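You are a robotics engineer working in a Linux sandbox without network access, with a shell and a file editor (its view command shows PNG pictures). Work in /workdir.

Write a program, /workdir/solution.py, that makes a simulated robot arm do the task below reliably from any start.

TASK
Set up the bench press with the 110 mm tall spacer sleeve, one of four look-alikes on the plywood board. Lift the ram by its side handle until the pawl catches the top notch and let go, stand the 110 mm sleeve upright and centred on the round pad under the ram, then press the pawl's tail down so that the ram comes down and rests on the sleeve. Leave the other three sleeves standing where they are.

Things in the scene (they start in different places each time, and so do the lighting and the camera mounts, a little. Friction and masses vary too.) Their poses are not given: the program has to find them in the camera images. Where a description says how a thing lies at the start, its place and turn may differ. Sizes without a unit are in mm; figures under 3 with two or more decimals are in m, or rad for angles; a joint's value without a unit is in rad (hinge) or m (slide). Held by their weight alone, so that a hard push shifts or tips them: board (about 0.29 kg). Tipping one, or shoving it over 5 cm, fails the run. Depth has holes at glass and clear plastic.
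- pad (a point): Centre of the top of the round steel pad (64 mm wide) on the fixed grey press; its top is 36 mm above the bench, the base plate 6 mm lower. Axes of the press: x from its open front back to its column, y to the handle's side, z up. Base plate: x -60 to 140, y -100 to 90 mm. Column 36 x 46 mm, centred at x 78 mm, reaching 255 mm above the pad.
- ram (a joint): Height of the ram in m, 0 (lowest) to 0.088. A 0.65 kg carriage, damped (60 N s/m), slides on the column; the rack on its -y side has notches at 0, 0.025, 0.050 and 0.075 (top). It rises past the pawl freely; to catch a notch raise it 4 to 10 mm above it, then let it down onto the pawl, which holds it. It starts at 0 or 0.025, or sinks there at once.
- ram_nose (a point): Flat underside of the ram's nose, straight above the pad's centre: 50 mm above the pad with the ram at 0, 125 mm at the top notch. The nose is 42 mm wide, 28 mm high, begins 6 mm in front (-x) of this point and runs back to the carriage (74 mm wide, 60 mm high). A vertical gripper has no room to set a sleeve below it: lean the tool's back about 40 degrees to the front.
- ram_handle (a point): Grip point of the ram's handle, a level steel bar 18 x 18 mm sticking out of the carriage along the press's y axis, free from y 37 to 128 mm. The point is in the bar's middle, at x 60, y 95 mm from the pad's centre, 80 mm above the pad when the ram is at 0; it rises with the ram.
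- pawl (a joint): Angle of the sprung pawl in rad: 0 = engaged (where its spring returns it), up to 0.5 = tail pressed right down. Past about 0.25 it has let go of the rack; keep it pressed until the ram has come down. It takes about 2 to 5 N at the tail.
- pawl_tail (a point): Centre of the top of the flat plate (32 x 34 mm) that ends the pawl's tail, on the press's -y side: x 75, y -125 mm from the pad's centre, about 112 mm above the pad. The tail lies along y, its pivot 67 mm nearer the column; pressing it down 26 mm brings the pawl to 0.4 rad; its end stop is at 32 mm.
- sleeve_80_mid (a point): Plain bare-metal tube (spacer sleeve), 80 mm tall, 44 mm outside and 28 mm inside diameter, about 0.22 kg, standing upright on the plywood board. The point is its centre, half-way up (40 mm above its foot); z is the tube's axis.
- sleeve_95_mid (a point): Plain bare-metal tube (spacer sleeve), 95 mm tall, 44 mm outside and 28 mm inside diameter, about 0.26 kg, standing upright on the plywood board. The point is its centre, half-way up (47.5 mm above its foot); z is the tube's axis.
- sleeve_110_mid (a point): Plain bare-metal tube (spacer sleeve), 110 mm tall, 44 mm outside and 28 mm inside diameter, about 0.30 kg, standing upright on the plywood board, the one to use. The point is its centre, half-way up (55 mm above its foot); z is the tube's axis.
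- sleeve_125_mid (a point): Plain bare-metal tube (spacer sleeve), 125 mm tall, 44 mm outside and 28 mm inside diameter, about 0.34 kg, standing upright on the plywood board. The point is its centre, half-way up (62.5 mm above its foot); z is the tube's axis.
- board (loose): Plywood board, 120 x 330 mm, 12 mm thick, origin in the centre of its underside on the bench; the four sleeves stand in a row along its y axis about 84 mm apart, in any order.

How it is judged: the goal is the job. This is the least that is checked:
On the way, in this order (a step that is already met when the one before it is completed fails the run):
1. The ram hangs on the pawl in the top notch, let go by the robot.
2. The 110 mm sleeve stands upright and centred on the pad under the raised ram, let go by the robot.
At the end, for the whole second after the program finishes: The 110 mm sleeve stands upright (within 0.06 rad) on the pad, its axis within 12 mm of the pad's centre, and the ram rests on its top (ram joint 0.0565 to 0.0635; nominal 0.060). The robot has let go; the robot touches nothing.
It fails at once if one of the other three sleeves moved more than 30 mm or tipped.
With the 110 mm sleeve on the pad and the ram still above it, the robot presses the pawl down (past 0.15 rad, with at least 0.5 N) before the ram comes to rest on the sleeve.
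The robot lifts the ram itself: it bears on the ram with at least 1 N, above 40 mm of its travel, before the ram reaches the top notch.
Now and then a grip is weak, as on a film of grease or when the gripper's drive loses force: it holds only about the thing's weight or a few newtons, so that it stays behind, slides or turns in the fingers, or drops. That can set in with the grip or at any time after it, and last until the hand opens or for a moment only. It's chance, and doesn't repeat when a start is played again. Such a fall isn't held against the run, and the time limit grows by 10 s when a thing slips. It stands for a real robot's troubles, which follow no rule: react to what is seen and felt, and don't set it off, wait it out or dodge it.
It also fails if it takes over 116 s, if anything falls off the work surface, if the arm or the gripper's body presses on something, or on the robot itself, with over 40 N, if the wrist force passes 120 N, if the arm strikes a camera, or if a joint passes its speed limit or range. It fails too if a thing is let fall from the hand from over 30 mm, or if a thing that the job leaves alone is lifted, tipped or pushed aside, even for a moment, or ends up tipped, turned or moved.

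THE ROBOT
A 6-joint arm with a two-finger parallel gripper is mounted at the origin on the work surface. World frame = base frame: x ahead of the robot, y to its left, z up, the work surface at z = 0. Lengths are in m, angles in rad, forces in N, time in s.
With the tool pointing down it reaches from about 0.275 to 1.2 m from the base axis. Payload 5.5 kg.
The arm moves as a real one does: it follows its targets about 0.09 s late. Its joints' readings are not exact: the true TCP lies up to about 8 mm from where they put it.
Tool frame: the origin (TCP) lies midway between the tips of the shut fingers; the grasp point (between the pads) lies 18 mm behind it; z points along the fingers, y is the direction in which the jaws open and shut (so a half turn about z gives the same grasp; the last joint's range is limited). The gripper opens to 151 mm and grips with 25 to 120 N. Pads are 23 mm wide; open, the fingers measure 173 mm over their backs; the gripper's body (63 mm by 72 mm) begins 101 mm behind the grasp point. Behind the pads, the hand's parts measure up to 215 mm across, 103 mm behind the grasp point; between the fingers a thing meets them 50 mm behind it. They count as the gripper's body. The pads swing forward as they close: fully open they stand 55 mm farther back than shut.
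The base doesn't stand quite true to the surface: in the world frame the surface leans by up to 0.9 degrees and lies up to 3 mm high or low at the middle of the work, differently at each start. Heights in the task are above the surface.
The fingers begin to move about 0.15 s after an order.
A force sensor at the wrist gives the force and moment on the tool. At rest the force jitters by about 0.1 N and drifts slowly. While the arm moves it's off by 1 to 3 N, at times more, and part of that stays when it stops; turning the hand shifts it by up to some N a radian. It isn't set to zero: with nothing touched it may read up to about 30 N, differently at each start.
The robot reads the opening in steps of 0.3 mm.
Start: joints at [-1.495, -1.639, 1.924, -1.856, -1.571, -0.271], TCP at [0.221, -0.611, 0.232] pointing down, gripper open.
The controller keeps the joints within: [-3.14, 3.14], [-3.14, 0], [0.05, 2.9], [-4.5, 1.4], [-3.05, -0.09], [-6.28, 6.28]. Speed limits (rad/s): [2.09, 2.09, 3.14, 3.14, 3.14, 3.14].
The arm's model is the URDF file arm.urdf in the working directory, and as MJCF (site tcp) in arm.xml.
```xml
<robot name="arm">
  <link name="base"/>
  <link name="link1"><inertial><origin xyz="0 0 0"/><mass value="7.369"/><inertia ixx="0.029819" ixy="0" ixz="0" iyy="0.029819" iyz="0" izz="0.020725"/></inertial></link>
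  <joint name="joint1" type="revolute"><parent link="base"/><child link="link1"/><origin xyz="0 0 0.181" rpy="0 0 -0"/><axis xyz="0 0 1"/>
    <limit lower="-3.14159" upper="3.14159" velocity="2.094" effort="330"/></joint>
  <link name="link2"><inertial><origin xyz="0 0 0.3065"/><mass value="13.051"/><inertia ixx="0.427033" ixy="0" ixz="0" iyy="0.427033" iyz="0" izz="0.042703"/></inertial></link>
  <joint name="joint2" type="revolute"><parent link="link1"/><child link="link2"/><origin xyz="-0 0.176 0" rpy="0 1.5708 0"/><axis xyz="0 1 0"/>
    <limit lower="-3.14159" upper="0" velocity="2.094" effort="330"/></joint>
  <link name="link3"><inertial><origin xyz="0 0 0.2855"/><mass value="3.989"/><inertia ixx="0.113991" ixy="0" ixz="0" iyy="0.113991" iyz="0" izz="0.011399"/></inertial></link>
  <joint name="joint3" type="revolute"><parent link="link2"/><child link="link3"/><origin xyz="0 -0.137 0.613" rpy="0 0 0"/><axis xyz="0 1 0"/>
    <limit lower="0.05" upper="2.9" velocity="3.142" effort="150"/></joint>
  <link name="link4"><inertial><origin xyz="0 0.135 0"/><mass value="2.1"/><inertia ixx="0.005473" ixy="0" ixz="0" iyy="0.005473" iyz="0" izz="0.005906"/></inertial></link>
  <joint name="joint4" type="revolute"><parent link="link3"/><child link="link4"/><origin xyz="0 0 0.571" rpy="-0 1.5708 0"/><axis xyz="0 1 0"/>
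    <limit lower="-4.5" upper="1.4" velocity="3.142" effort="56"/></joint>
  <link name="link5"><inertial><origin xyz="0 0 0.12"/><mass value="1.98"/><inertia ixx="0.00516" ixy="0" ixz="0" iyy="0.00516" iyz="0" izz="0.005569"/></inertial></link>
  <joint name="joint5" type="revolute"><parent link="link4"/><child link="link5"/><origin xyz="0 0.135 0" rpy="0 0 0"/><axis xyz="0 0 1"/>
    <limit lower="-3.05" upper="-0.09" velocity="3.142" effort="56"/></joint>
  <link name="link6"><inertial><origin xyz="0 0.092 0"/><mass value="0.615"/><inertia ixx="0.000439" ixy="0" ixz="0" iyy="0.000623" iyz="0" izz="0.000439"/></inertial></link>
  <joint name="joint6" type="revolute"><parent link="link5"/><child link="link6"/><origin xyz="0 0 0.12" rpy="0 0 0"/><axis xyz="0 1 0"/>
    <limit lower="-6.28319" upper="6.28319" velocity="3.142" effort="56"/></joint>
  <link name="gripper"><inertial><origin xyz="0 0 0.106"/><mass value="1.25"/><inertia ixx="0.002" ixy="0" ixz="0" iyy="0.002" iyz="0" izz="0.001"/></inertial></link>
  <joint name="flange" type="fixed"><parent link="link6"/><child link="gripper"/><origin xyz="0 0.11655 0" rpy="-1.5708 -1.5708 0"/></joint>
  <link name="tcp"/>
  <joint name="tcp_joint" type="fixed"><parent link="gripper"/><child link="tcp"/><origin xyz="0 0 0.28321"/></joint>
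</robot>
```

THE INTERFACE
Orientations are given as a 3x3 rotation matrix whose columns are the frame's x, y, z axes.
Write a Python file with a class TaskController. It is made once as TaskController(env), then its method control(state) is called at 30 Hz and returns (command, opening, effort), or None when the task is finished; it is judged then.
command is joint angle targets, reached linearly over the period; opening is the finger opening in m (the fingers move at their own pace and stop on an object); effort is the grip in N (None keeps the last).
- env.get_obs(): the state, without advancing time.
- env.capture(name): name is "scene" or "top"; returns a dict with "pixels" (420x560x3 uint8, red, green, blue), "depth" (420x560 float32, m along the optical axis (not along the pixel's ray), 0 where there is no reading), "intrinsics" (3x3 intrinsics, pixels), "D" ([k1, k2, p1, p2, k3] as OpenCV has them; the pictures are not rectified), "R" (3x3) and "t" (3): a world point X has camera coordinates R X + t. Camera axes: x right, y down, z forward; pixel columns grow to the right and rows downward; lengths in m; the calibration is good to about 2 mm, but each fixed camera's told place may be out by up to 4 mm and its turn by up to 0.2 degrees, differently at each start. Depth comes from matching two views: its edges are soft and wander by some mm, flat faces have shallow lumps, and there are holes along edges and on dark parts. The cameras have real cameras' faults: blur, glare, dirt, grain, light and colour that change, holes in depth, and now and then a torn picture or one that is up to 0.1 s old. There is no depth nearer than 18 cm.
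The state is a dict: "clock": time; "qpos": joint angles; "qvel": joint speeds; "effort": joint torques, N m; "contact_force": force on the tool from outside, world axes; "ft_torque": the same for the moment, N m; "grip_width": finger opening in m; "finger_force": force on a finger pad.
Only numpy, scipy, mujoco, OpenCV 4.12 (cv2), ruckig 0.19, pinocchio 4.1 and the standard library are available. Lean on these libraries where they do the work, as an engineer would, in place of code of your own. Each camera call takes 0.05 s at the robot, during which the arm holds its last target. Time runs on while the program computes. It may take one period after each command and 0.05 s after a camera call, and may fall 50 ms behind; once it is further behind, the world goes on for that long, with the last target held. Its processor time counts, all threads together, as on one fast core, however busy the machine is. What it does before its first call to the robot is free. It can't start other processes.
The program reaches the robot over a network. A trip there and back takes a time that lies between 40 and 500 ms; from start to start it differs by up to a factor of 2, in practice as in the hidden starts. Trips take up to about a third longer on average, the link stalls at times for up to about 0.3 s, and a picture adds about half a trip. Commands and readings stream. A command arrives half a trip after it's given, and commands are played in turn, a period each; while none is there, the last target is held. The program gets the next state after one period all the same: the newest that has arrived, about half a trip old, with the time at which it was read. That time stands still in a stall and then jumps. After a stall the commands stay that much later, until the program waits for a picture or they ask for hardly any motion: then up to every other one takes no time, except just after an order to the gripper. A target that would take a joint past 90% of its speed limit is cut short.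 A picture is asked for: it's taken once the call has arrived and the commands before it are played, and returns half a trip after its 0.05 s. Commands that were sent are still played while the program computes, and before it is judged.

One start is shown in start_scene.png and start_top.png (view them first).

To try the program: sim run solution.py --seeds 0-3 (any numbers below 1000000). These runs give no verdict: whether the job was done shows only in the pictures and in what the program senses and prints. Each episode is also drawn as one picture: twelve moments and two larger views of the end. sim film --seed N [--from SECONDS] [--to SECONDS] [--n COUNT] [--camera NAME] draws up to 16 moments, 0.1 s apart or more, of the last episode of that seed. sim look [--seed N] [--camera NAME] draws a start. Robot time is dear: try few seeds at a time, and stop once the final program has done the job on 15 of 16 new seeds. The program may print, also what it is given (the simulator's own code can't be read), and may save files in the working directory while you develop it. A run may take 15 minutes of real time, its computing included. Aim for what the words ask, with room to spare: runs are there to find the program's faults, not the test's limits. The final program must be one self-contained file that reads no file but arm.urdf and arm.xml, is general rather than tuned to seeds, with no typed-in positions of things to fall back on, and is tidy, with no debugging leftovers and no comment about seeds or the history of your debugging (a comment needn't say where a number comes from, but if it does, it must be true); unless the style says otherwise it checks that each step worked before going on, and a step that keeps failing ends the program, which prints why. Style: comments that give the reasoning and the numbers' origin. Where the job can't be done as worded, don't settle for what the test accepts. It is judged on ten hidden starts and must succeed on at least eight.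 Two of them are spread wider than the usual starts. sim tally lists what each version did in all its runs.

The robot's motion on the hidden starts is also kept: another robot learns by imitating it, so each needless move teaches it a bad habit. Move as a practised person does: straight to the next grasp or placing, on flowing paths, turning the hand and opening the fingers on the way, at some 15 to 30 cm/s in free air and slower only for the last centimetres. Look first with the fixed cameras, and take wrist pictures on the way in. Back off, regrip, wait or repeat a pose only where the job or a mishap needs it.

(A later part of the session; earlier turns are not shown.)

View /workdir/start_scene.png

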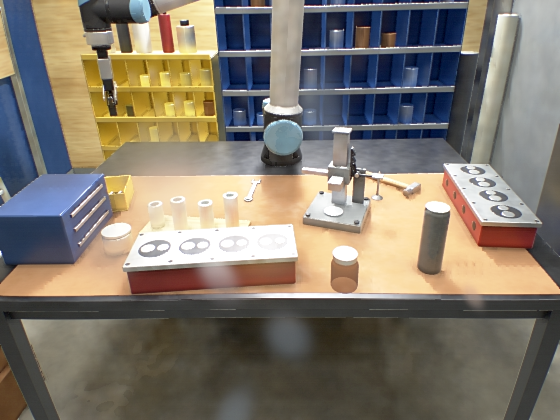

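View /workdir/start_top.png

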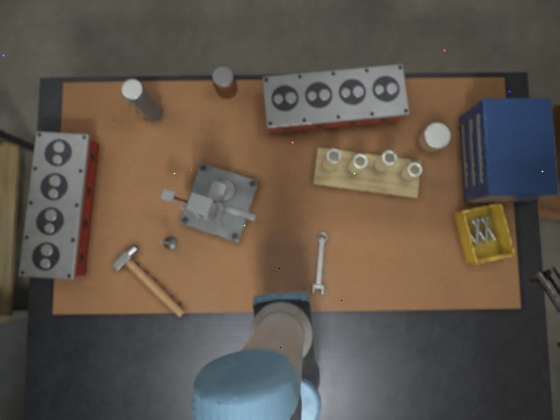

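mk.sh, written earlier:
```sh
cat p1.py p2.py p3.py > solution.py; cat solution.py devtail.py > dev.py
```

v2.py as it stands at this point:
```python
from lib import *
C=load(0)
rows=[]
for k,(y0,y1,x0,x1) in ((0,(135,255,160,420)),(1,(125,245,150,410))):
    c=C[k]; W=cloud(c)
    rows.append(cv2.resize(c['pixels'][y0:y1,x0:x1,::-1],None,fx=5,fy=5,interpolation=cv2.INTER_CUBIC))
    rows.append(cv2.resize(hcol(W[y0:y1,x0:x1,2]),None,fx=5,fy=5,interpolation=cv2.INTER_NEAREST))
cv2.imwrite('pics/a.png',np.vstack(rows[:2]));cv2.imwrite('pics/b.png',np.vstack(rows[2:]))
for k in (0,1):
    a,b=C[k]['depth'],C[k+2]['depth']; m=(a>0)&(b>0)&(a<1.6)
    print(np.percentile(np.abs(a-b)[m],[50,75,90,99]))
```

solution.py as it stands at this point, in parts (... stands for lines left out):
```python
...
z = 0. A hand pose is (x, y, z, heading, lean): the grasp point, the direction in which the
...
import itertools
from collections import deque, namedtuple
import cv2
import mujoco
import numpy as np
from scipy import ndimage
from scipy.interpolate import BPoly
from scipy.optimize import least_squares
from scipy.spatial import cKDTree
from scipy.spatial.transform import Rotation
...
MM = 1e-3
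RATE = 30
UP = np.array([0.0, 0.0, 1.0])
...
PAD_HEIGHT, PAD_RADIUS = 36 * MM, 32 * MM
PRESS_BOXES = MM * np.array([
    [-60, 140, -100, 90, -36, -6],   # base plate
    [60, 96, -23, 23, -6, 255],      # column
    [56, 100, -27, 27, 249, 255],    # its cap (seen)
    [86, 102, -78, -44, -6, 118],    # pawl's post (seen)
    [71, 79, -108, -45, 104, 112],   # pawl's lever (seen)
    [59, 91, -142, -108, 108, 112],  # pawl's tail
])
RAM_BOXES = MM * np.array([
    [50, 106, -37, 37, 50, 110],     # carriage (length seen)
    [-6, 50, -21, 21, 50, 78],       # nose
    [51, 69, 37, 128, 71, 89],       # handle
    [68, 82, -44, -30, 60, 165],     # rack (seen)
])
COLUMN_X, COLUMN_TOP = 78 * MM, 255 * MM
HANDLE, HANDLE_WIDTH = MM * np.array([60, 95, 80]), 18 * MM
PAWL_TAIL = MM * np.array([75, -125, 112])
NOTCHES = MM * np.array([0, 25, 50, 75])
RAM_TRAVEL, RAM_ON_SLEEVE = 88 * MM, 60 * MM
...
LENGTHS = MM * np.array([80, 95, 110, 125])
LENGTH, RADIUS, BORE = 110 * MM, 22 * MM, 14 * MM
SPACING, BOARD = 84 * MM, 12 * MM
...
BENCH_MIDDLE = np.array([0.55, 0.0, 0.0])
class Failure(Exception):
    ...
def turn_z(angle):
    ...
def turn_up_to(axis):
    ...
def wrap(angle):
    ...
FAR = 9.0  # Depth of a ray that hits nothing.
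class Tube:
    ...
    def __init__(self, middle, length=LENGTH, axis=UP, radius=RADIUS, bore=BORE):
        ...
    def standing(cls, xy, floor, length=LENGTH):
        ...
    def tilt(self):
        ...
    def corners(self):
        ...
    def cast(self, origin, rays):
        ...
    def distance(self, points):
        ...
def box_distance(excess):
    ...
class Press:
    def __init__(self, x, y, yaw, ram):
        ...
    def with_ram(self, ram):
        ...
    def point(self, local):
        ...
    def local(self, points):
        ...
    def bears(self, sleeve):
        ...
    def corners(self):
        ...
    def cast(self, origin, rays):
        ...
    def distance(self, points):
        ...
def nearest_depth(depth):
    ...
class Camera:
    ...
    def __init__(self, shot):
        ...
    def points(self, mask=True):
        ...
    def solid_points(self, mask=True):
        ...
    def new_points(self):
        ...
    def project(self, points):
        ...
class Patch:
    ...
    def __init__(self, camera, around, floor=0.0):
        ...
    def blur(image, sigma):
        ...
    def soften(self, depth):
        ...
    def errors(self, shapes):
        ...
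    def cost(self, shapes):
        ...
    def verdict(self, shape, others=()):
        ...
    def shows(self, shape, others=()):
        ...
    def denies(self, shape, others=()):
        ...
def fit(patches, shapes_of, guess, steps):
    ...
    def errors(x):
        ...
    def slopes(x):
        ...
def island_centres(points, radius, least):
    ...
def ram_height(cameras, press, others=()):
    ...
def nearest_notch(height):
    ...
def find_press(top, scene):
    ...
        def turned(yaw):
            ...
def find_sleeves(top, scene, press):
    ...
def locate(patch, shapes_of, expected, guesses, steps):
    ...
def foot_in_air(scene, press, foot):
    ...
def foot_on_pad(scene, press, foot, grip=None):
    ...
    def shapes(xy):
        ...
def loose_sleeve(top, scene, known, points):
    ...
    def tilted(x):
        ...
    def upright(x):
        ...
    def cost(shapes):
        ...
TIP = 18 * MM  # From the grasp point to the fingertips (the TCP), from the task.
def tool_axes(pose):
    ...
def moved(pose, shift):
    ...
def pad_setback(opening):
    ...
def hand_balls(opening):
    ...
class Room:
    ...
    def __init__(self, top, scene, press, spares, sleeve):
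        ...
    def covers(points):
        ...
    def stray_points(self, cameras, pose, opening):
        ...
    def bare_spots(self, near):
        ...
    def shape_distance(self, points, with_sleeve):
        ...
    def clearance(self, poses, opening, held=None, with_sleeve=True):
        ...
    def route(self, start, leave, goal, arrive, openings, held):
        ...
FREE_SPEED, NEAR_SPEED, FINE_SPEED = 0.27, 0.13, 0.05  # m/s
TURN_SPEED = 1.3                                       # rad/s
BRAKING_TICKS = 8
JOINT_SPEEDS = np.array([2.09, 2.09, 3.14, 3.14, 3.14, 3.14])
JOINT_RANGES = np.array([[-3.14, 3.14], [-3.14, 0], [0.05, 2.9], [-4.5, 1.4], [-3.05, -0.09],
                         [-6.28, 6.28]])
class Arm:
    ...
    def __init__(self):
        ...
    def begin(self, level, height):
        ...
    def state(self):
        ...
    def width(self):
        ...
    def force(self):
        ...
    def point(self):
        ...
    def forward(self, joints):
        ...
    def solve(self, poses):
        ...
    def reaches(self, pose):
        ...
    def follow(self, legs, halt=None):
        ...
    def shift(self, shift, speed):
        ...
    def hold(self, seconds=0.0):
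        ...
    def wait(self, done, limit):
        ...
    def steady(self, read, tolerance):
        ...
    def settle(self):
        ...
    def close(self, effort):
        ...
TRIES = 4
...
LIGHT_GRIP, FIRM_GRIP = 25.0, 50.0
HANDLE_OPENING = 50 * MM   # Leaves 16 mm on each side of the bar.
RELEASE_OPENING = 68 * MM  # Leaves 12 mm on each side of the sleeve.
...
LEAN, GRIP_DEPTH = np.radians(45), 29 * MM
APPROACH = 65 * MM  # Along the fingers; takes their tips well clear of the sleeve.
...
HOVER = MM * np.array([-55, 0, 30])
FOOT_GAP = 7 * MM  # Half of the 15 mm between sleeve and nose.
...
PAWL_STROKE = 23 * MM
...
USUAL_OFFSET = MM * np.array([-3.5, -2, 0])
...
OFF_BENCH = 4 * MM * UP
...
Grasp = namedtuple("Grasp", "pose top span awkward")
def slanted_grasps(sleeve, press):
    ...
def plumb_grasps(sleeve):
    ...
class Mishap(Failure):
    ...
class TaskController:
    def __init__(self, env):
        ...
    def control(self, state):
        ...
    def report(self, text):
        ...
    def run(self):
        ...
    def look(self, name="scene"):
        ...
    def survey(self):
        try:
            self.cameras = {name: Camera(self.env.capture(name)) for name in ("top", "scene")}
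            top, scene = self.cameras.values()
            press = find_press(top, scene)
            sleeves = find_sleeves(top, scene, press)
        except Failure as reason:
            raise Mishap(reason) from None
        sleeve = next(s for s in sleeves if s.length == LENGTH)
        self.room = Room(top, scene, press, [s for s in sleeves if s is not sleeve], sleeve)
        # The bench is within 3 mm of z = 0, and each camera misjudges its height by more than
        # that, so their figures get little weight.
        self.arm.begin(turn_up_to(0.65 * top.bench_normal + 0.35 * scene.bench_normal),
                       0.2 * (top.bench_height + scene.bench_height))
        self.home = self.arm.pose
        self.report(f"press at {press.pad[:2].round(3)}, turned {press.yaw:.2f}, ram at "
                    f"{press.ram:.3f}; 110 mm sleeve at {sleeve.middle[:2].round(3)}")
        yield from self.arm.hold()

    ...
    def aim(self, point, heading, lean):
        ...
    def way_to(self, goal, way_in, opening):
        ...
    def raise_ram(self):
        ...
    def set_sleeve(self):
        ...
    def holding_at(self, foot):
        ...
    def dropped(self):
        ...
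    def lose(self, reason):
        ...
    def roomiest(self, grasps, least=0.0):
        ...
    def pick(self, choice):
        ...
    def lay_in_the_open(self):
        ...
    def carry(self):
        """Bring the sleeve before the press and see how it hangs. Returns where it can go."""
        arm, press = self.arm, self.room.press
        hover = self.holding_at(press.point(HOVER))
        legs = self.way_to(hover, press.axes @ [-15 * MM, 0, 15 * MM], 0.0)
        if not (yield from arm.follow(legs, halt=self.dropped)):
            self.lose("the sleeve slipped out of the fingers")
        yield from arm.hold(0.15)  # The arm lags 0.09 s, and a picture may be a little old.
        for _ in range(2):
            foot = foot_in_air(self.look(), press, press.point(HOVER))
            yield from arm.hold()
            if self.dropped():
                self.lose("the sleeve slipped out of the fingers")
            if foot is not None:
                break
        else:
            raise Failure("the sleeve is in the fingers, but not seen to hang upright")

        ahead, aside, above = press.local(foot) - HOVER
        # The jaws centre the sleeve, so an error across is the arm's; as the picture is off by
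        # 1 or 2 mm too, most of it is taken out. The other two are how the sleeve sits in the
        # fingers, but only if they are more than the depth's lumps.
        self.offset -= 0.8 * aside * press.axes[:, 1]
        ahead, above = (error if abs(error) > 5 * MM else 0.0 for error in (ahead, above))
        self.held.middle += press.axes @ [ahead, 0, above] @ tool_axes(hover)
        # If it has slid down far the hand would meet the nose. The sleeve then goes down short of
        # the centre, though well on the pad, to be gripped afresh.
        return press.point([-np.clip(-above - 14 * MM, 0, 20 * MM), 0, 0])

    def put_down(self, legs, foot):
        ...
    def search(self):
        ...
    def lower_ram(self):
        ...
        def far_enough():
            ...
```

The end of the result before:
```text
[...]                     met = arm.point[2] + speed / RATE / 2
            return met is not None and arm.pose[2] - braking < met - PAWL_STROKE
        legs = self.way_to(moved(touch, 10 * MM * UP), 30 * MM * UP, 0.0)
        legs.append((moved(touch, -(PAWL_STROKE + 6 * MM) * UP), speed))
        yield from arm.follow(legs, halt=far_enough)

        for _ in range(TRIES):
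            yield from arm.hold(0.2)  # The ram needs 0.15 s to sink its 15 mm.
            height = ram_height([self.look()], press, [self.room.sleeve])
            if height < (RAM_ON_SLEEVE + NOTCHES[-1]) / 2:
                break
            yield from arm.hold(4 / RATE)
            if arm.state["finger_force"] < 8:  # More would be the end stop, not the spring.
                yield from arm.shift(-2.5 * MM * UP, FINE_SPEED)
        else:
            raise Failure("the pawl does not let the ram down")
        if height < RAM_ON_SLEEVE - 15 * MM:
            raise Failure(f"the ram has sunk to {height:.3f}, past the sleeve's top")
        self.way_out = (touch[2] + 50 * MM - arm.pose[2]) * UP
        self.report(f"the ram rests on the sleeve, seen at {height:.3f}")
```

```bash
cd /workdir; python3 - <<'E'
def sub(s,a,b):
    assert s.count(a)==1,(s.count(a),a); return s.replace(a,b)
s=open('p3.py').read()
s=sub(s,"return press.point([-np.clip(-above - 14 * MM, 0, 20 * MM), 0, 0])","return press.point([-20 * MM if above < -14 * MM else 0, 0, 0])")
s=sub(s,"each camera misjudges its height by more than\n        # that,","a camera can misjudge its height by more than\n        # that,")
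open('p3.py','w').write(s)
E
sh mk.sh; awk 'length>100{print FILENAME":"FNR}' solution.py; sim run solution.py --seeds 1000-1007 | grep -v "printed:"
```

```text
seed 1000: ran (27.38 s, 0.69 s of it while the program computed)
  peaks (forces smoothed over 0.04 s; joint_speed as a share of its limit): {'wrist_N': 45.45, 'joint_speed': 0.38}
      0.0 s  press at [0.518 0.262], turned 3.06, ram at 0.025; 110 mm sleeve at [ 0.502 -0.19 ]
      9.0 s  the ram hangs in the top notch
     19.9 s  the sleeve stands on the pad, seen 4 mm off its centre
     24.1 s  the ram rests on the sleeve, seen at 0.060
     25.7 s  done
seed 1001: ran (27.09 s, 0.72 s of it while the program computed)
  peaks (forces smoothed over 0.04 s; joint_speed as a share of its limit): {'wrist_N': 46.73, 'joint_speed': 0.59}
      0.0 s  press at [0.491 0.229], turned 2.64, ram at 0.025; 110 mm sleeve at [ 0.502 -0.133]
      8.7 s  the ram hangs in the top notch
     20.0 s  the sleeve stands on the pad, seen 3 mm off its centre
     24.0 s  the ram rests on the sleeve, seen at 0.058
     25.5 s  done
seed 1002: ran (27.25 s, 0.91 s of it while the program computed)
  peaks (forces smoothed over 0.04 s; joint_speed as a share of its limit): {'wrist_N': 51.89, 'joint_speed': 0.48}
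      0.0 s  press at [0.577 0.153], turned 2.74, ram at 0.000; 110 mm sleeve at [ 0.486 -0.314]
      8.8 s  the ram hangs in the top notch
     20.1 s  the sleeve stands on the pad, seen 2 mm off its centre
     24.1 s  the ram rests on the sleeve, seen at 0.058
     25.6 s  done
seed 1003: ran (29.05 s, 0.85 s of it while the program computed)
  peaks (forces smoothed over 0.04 s; joint_speed as a share of its limit): {'wrist_N': 42.68, 'joint_speed': 0.51}
      0.0 s  press at [0.538 0.185], turned 2.88, ram at 0.000; 110 mm sleeve at [ 0.543 -0.383]
      9.2 s  the ram hangs in the top notch
     21.4 s  the sleeve stands on the pad, seen 5 mm off its centre
     25.6 s  the ram rests on the sleeve, seen at 0.055
     27.3 s  done
seed 1004: ran (33.21 s, 0.62 s of it while the program computed)
  peaks (forces smoothed over 0.04 s; joint_speed as a share of its limit): {'wrist_N': 23.78, 'joint_speed': 0.37}
      0.0 s  press at [0.557 0.257], turned 2.82, ram at 0.000; 110 mm sleeve at [0.57  0.012]
      9.0 s  the ram hangs in the top notch
     20.8 s  trying again: the sleeve is 17 mm off the pad's centre
     26.0 s  the sleeve stands on the pad, seen 3 mm off its centre
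     30.0 s  the ram rests on the sleeve, seen at 0.060
     31.6 s  done
seed 1005: ran (29.17 s, 0.72 s of it while the program computed)
  peaks (forces smoothed over 0.04 s; joint_speed as a share of its limit): {'wrist_N': 21.83, 'joint_speed': 0.51}
      0.0 s  press at [0.615 0.195], turned 2.87, ram at 0.025; 110 mm sleeve at [ 0.462 -0.253]
      9.0 s  the ram hangs in the top notch
     21.5 s  the sleeve stands on the pad, seen 2 mm off its centre
     25.7 s  the ram rests on the sleeve, seen at 0.060
     27.4 s  done
seed 1006: ran (29.48 s, 0.68 s of it while the program computed)
  peaks (forces smoothed over 0.04 s; joint_speed as a share of its limit): {'wrist_N': 19.51, 'joint_speed': 0.57}
      0.0 s  press at [0.605 0.218], turned 2.67, ram at 0.000; 110 mm sleeve at [ 0.51  -0.226]
      9.4 s  the ram hangs in the top notch
     21.8 s  the sleeve stands on the pad, seen 3 mm off its centre
     25.9 s  the ram rests on the sleeve, seen at 0.060
     27.7 s  done
seed 1007: ran (27.11 s, 0.66 s of it while the program computed)
  peaks (forces smoothed over 0.04 s; joint_speed as a share of its limit): {'wrist_N': 28.2, 'joint_speed': 0.59}
      0.0 s  press at [0.466 0.266], turned 2.67, ram at 0.025; 110 mm sleeve at [0.531 0.042]
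      8.8 s  the ram hangs in the top notch
     19.8 s  the sleeve stands on the pad, seen 2 mm off its centre
     23.8 s  the ram rests on the sleeve, seen at 0.058
     25.4 s  done
seed 1000 drawn, picture: /workdir/pics/film_57_1000.png
seed 1001 drawn, picture: /workdir/pics/film_57_1001.png
seed 1002 drawn, picture: /workdir/pics/film_57_1002.png
seed 1003 drawn, picture: /workdir/pics/film_57_1003.png
seed 1004 drawn, picture: /workdir/pics/film_57_1004.png
seed 1005 drawn, picture: /workdir/pics/film_57_1005.png
seed 1006 drawn, picture: /workdir/pics/film_57_1006.png
seed 1007 drawn, picture: /workdir/pics/film_57_1007.png
8 run
```

```bash
cd /workdir; sim film --seed 1004 --from 12 --to 22 --n 12; sed 's/^        ahead, aside, above = .*/&; print(ahead,aside,above)/' dev.py > exp.py; cp $(ls -t pics/*.png | head -1) pics/b.png; sim run exp.py --seeds 1004-1004
```

View /workdir/pics/b.png

```text
picture: /workdir/pics/part_0_1004.png
seed 1004: ran (27.69 s, 0.6 s of it while the program computed)
  peaks (forces smoothed over 0.04 s; joint_speed as a share of its limit): {'wrist_N': 21.22, 'joint_speed': 0.37}
  printed:
    data/r_17992237151620.pkl
      0.0 s  press at [0.557 0.257], turned 2.82, ram at 0.000; 110 mm sleeve at [0.57  0.012]
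      9.0 s  the ram hangs in the top notch
    0.002239062909749047 0.0021526658442508014 0.001447094789807174
     19.3 s  the sleeve stands on the pad, seen 2 mm off its centre
     23.3 s  the ram rests on the sleeve, seen at 0.060
     25.1 s  done
seed 1004 drawn, picture: /workdir/pics/film_58_1004.png
1 run
```

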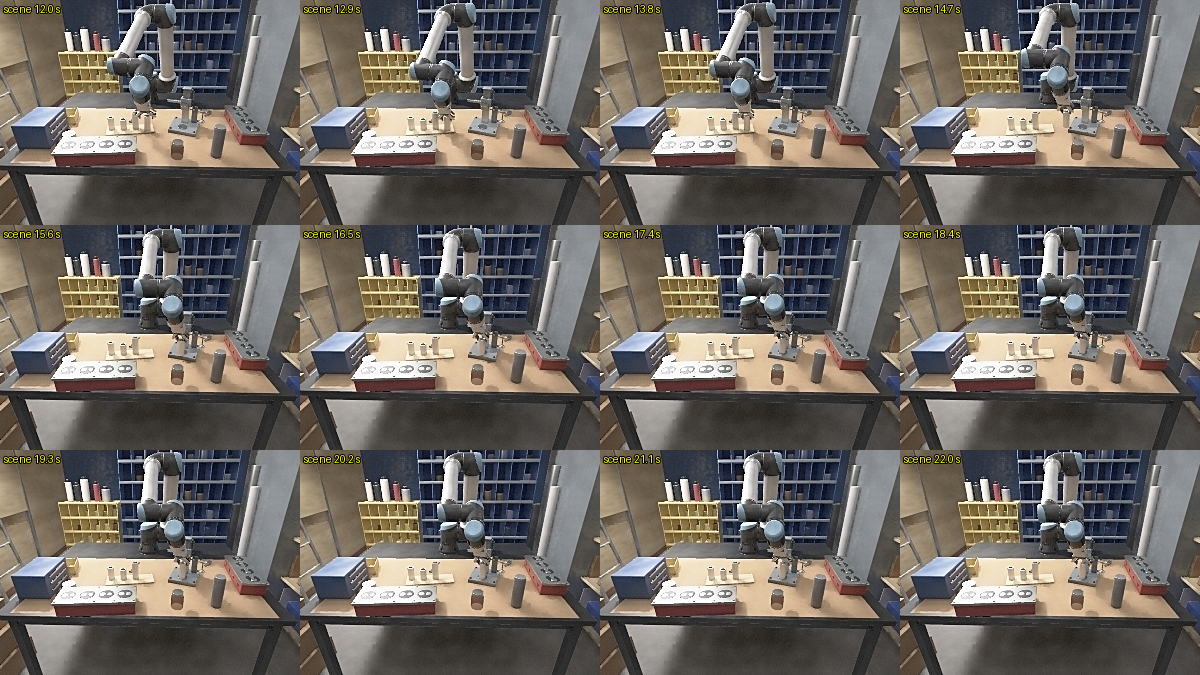

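```bash
cd /workdir; sim run solution.py --seeds 1008-1015 | grep -v "printed:\|drawn"; python3 - <<'E'
import cv2,glob,numpy as np
ims=[]
for s in range(1000,1016):
    f=[g for g in sorted(glob.glob(f'pics/film_*_{s}.png')) if 'film_58_' not in g][-1]
    im=cv2.resize(cv2.imread(f)[830:970,730:1030],None,fx=1.6,fy=2.4,interpolation=cv2.INTER_CUBIC); cv2.putText(im,str(s),(5,20),0,.7,(0,255,0),2); ims.append(im)
cv2.imwrite('pics/a.png',np.vstack([np.hstack(ims[i:i+4]) for i in range(0,16,4)]))
E
sim tally
```

View /workdir/pics/a.png

```text
seed 1008: ran (29.4 s, 0.63 s of it while the program computed)
  peaks (forces smoothed over 0.04 s; joint_speed as a share of its limit): {'wrist_N': 61.41, 'joint_speed': 0.51}
      0.0 s  press at [0.614 0.22 ], turned 3.04, ram at 0.000; 110 mm sleeve at [ 0.429 -0.159]
      9.7 s  the ram hangs in the top notch
     21.6 s  the sleeve stands on the pad, seen 2 mm off its centre
     25.7 s  the ram rests on the sleeve, seen at 0.058
     27.5 s  done
seed 1009: ran (29.98 s, 0.82 s of it while the program computed)
  peaks (forces smoothed over 0.04 s; joint_speed as a share of its limit): {'wrist_N': 20.35, 'joint_speed': 0.39}
      0.0 s  press at [0.609 0.239], turned 3.04, ram at 0.025; 110 mm sleeve at [ 0.491 -0.297]
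      9.1 s  the ram hangs in the top notch
     22.3 s  the sleeve stands on the pad, seen 4 mm off its centre
     26.5 s  the ram rests on the sleeve, seen at 0.060
     28.2 s  done
seed 1010: ran (25.47 s, 0.62 s of it while the program computed)
  peaks (forces smoothed over 0.04 s; joint_speed as a share of its limit): {'wrist_N': 24.03, 'joint_speed': 0.6}
      0.0 s  press at [0.558 0.168], turned 2.91, ram at 0.000; 110 mm sleeve at [ 0.541 -0.067]
      8.4 s  the ram hangs in the top notch
     18.5 s  the sleeve stands on the pad, seen 2 mm off its centre
     22.4 s  the ram rests on the sleeve, seen at 0.058
     23.8 s  done
seed 1011: ran (28.72 s, 0.64 s of it while the program computed)
  peaks (forces smoothed over 0.04 s; joint_speed as a share of its limit): {'wrist_N': 47.59, 'joint_speed': 0.67}
      0.0 s  press at [0.518 0.257], turned 2.60, ram at 0.000; 110 mm sleeve at [ 0.563 -0.031]
      9.8 s  the ram hangs in the top notch
     21.0 s  the sleeve stands on the pad, seen 2 mm off its centre
     25.2 s  the ram rests on the sleeve, seen at 0.058
     26.9 s  done
seed 1012: ran (26.17 s, 0.69 s of it while the program computed)
  peaks (forces smoothed over 0.04 s; joint_speed as a share of its limit): {'wrist_N': 58.96, 'joint_speed': 0.4}
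      0.0 s  press at [0.505 0.234], turned 2.58, ram at 0.025; 110 mm sleeve at [ 0.609 -0.16 ]
      8.8 s  the ram hangs in the top notch
     19.0 s  the sleeve stands on the pad, seen 2 mm off its centre
     23.0 s  the ram rests on the sleeve, seen at 0.058
     24.5 s  done
seed 1013: ran (27.15 s, 0.82 s of it while the program computed)
  peaks (forces smoothed over 0.04 s; joint_speed as a share of its limit): {'wrist_N': 19.59, 'joint_speed': 0.6}
      0.0 s  press at [0.488 0.195], turned 2.76, ram at 0.025; 110 mm sleeve at [ 0.519 -0.251]
      8.7 s  the ram hangs in the top notch
     19.8 s  the sleeve stands on the pad, seen 4 mm off its centre
     23.9 s  the ram rests on the sleeve, seen at 0.058
     25.5 s  done
seed 1014: ran (26.98 s, 0.84 s of it while the program computed)
  peaks (forces smoothed over 0.04 s; joint_speed as a share of its limit): {'wrist_N': 25.47, 'joint_speed': 0.43}
      0.0 s  press at [0.557 0.163], turned 3.05, ram at 0.000; 110 mm sleeve at [ 0.435 -0.437]
      8.3 s  the ram hangs in the top notch
     20.1 s  the sleeve stands on the pad, seen 3 mm off its centre
     24.0 s  the ram rests on the sleeve, seen at 0.058
     25.4 s  done
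seed 1015: ran (27.3 s, 0.63 s of it while the program computed)
  peaks (forces smoothed over 0.04 s; joint_speed as a share of its limit): {'wrist_N': 52.95, 'joint_speed': 0.37}
      0.0 s  press at [0.554 0.26 ], turned 2.58, ram at 0.025; 110 mm sleeve at [ 0.523 -0.289]
      8.9 s  the ram hangs in the top notch
     20.1 s  the sleeve stands on the pad, seen 2 mm off its centre
     24.1 s  the ram rests on the sleeve, seen at 0.055
     25.6 s  done
8 run
versions 1-12: 35 runs
version 13, exp.py: 2 runs, on seeds 19-20; peak wrist force 50 N, highest fall 70 mm, largest shift of a thing to be left alone 2 mm
version 14, exp.py: 2 runs, on seeds 21-22; peak wrist force 38 N, highest fall 28 mm, largest shift of a thing to be left alone 0 mm
version 15, exp.py: 2 runs, on seeds 19-20; peak wrist force 50 N, highest fall 70 mm, largest shift of a thing to be left alone 2 mm
version 16, exp.py: 2 runs, on seeds 21-22; peak wrist force 44 N, highest fall 30 mm, largest shift of a thing to be left alone 0 mm
version 17, exp.py: 1 runs, on seeds 19; peak wrist force 50 N, highest fall 64 mm, largest shift of a thing to be left alone 2 mm
version 18, exp.py: 1 runs, on seeds 18; peak wrist force 42 N, highest fall 56 mm, largest shift of a thing to be left alone 0 mm
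version 19, exp.py: 1 runs, on seeds 23; peak wrist force 32 N, highest fall 0 mm, largest shift of a thing to be left alone 0 mm
version 20, exp.py: 1 runs, on seeds 24; peak wrist force 60 N, highest fall 56 mm, largest shift of a thing to be left alone 6 mm
version 21, exp.py: 1 runs, on seeds 20; peak wrist force 24 N, highest fall 53 mm, largest shift of a thing to be left alone 0 mm
version 22, exp.py: 1 runs, on seeds 25; peak wrist force 17 N, highest fall 0 mm, largest shift of a thing to be left alone 0 mm
version 23, solution.py as it stands: 16 runs, on seeds 1000-1015; peak wrist force 61 N, highest fall 0 mm, largest shift of a thing to be left alone 0 mm
version 24, exp.py: 1 runs, on seeds 1004; peak wrist force 21 N, highest fall 0 mm, largest shift of a thing to be left alone 0 mm
```

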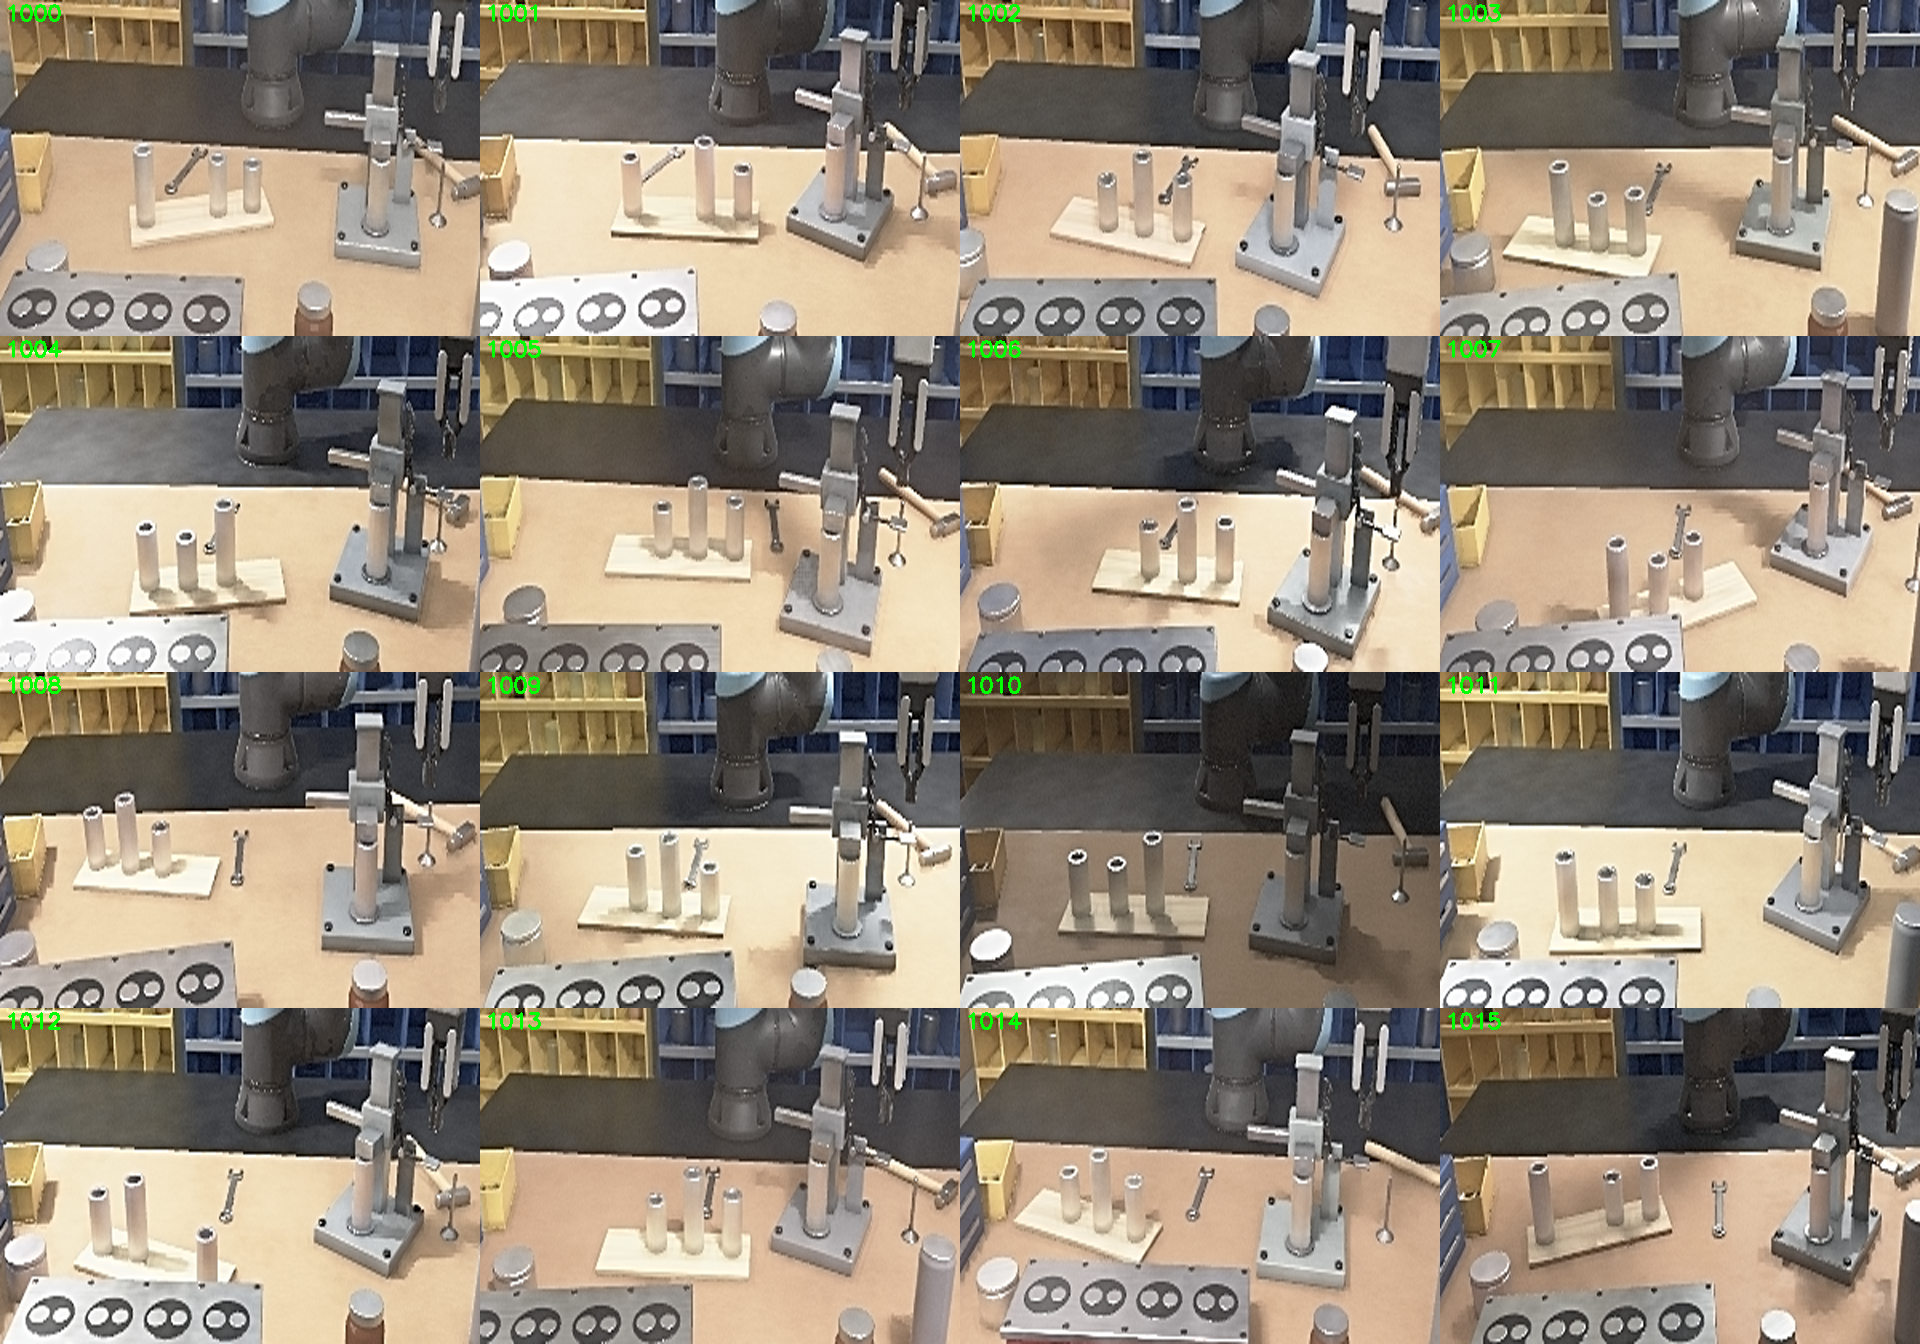

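```bash
cd /workdir; grep -n -i "print\|seed\|debug\|pickle\|open(\|^import\|^from" solution.py; wc -l solution.py; sed -n '/- the hand and its room/,/- the job$/p' solution.py | grep -n '#\|"""' | head -60; mkdir -p dev_files; mv p?.py v?.py t?.py lib.py rend.py fake.py dev.py devtail.py exp.py inj.py hand.py grab.py pl.py endv.py mk.sh data dev_files/; ls; sim tally | tail -2
```

```text
19:import itertools
20:from collections import deque, namedtuple
22:import cv2
23:import mujoco
24:import numpy as np
25:from scipy import ndimage
26:from scipy.interpolate import BPoly
27:from scipy.optimize import least_squares
28:from scipy.spatial import cKDTree
29:from scipy.spatial.transform import Rotation
408:    print("The sleeve is hidden from the camera; going by touch.")
845:            print(f"Gave up at {state['clock']:.1f} s: {reason}.")
849:        print(f"{self.arm.state['clock']:5.1f} s  {text}")
959:            yield from self.lay_in_the_open()
1023:    def lay_in_the_open(self):
1173 solution.py
1:# ---------------------------------------------------------------- the hand and its room
3:TIP = 18 * MM  # From the grasp point to the fingertips (the TCP), from the task.
16:    """How far the pads stand back from where they are when shut. They swing on 80 mm links."""
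21:    """Balls (x, y, z, radius) around the hand, from the grasp point in tool axes.
24:    """
35:    """What the hand has to keep clear of: known shapes, and the clutter as points."""
44:        points = cells[counts > 1] * 10 * MM  # A 10 mm cell with a single point is noise.
49:        """Which points stand out of the bench within reach. At the start all of the arm is
50:        higher than these, or nearer to its base."""
56:        """Where a lost sleeve may be: what is new but for ram and hand, or at its old place."""
66:        """Places well within reach with 90 mm of bare bench around them, the nearest first."""
71:            # Such a disc has some 2500 pixels if nothing hides it and the bench does not end.
82:        """The least gap at each pose. held is the gripped sleeve, in tool axes."""
85:            # Balls of 25 mm, set 10 mm in from the ends, all but cover the rims.
96:        """The shortest of a family of Bezier curves from start to goal that has room.
100:        """
126:                # A load goes round the other sleeves rather than over them, if it can.
130:            # A few poses are enough to turn most curves down.
146:# ---------------------------------------------------------------- the arm
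148:FREE_SPEED, NEAR_SPEED, FINE_SPEED = 0.27, 0.13, 0.05  # m/s
149:TURN_SPEED = 1.3                                       # rad/s
157:    """Turns hand poses into joint targets. Its motions are generators of commands."""
165:        """Take up the start pose, given how the bench lies in the world."""
188:        """The grasp point and the tool's axes in the bench frame."""
196:        """Joint angles along a dense row of poses, by Newton steps from the present ones."""
224:        """One flowing move through legs of (pose, speed[, opening[, effort]]).
228:        """
237:        # A moving average over up to 0.4 s eases the start, the stop and the corners.
248:            if share < 0.7:  # Well inside the 90% at which targets are cut short.
277:        """Hold until done(), for at most limit seconds."""
283:        """Whether read(state) has stopped changing. In a stall the clock stands still too."""
288:        """Hold until the readings show the arm at rest at its target, give or take its flex."""
293:        """Close the fingers, and hold until they have stopped."""
299:# ---------------------------------------------------------------- the job
arm.urdf
arm.xml
dev_files
pics
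solution.py
start_scene.png
start_top.png
version 23, solution.py as it stands: 16 runs, on seeds 1000-1015; peak wrist force 61 N, highest fall 0 mm, largest shift of a thing to be left alone 0 mm
version 24, exp.py: 1 runs, on seeds 1004; peak wrist force 21 N, highest fall 0 mm, largest shift of a thing to be left alone 0 mm
mv: cannot stat 'pl.py': No such file or directory
```

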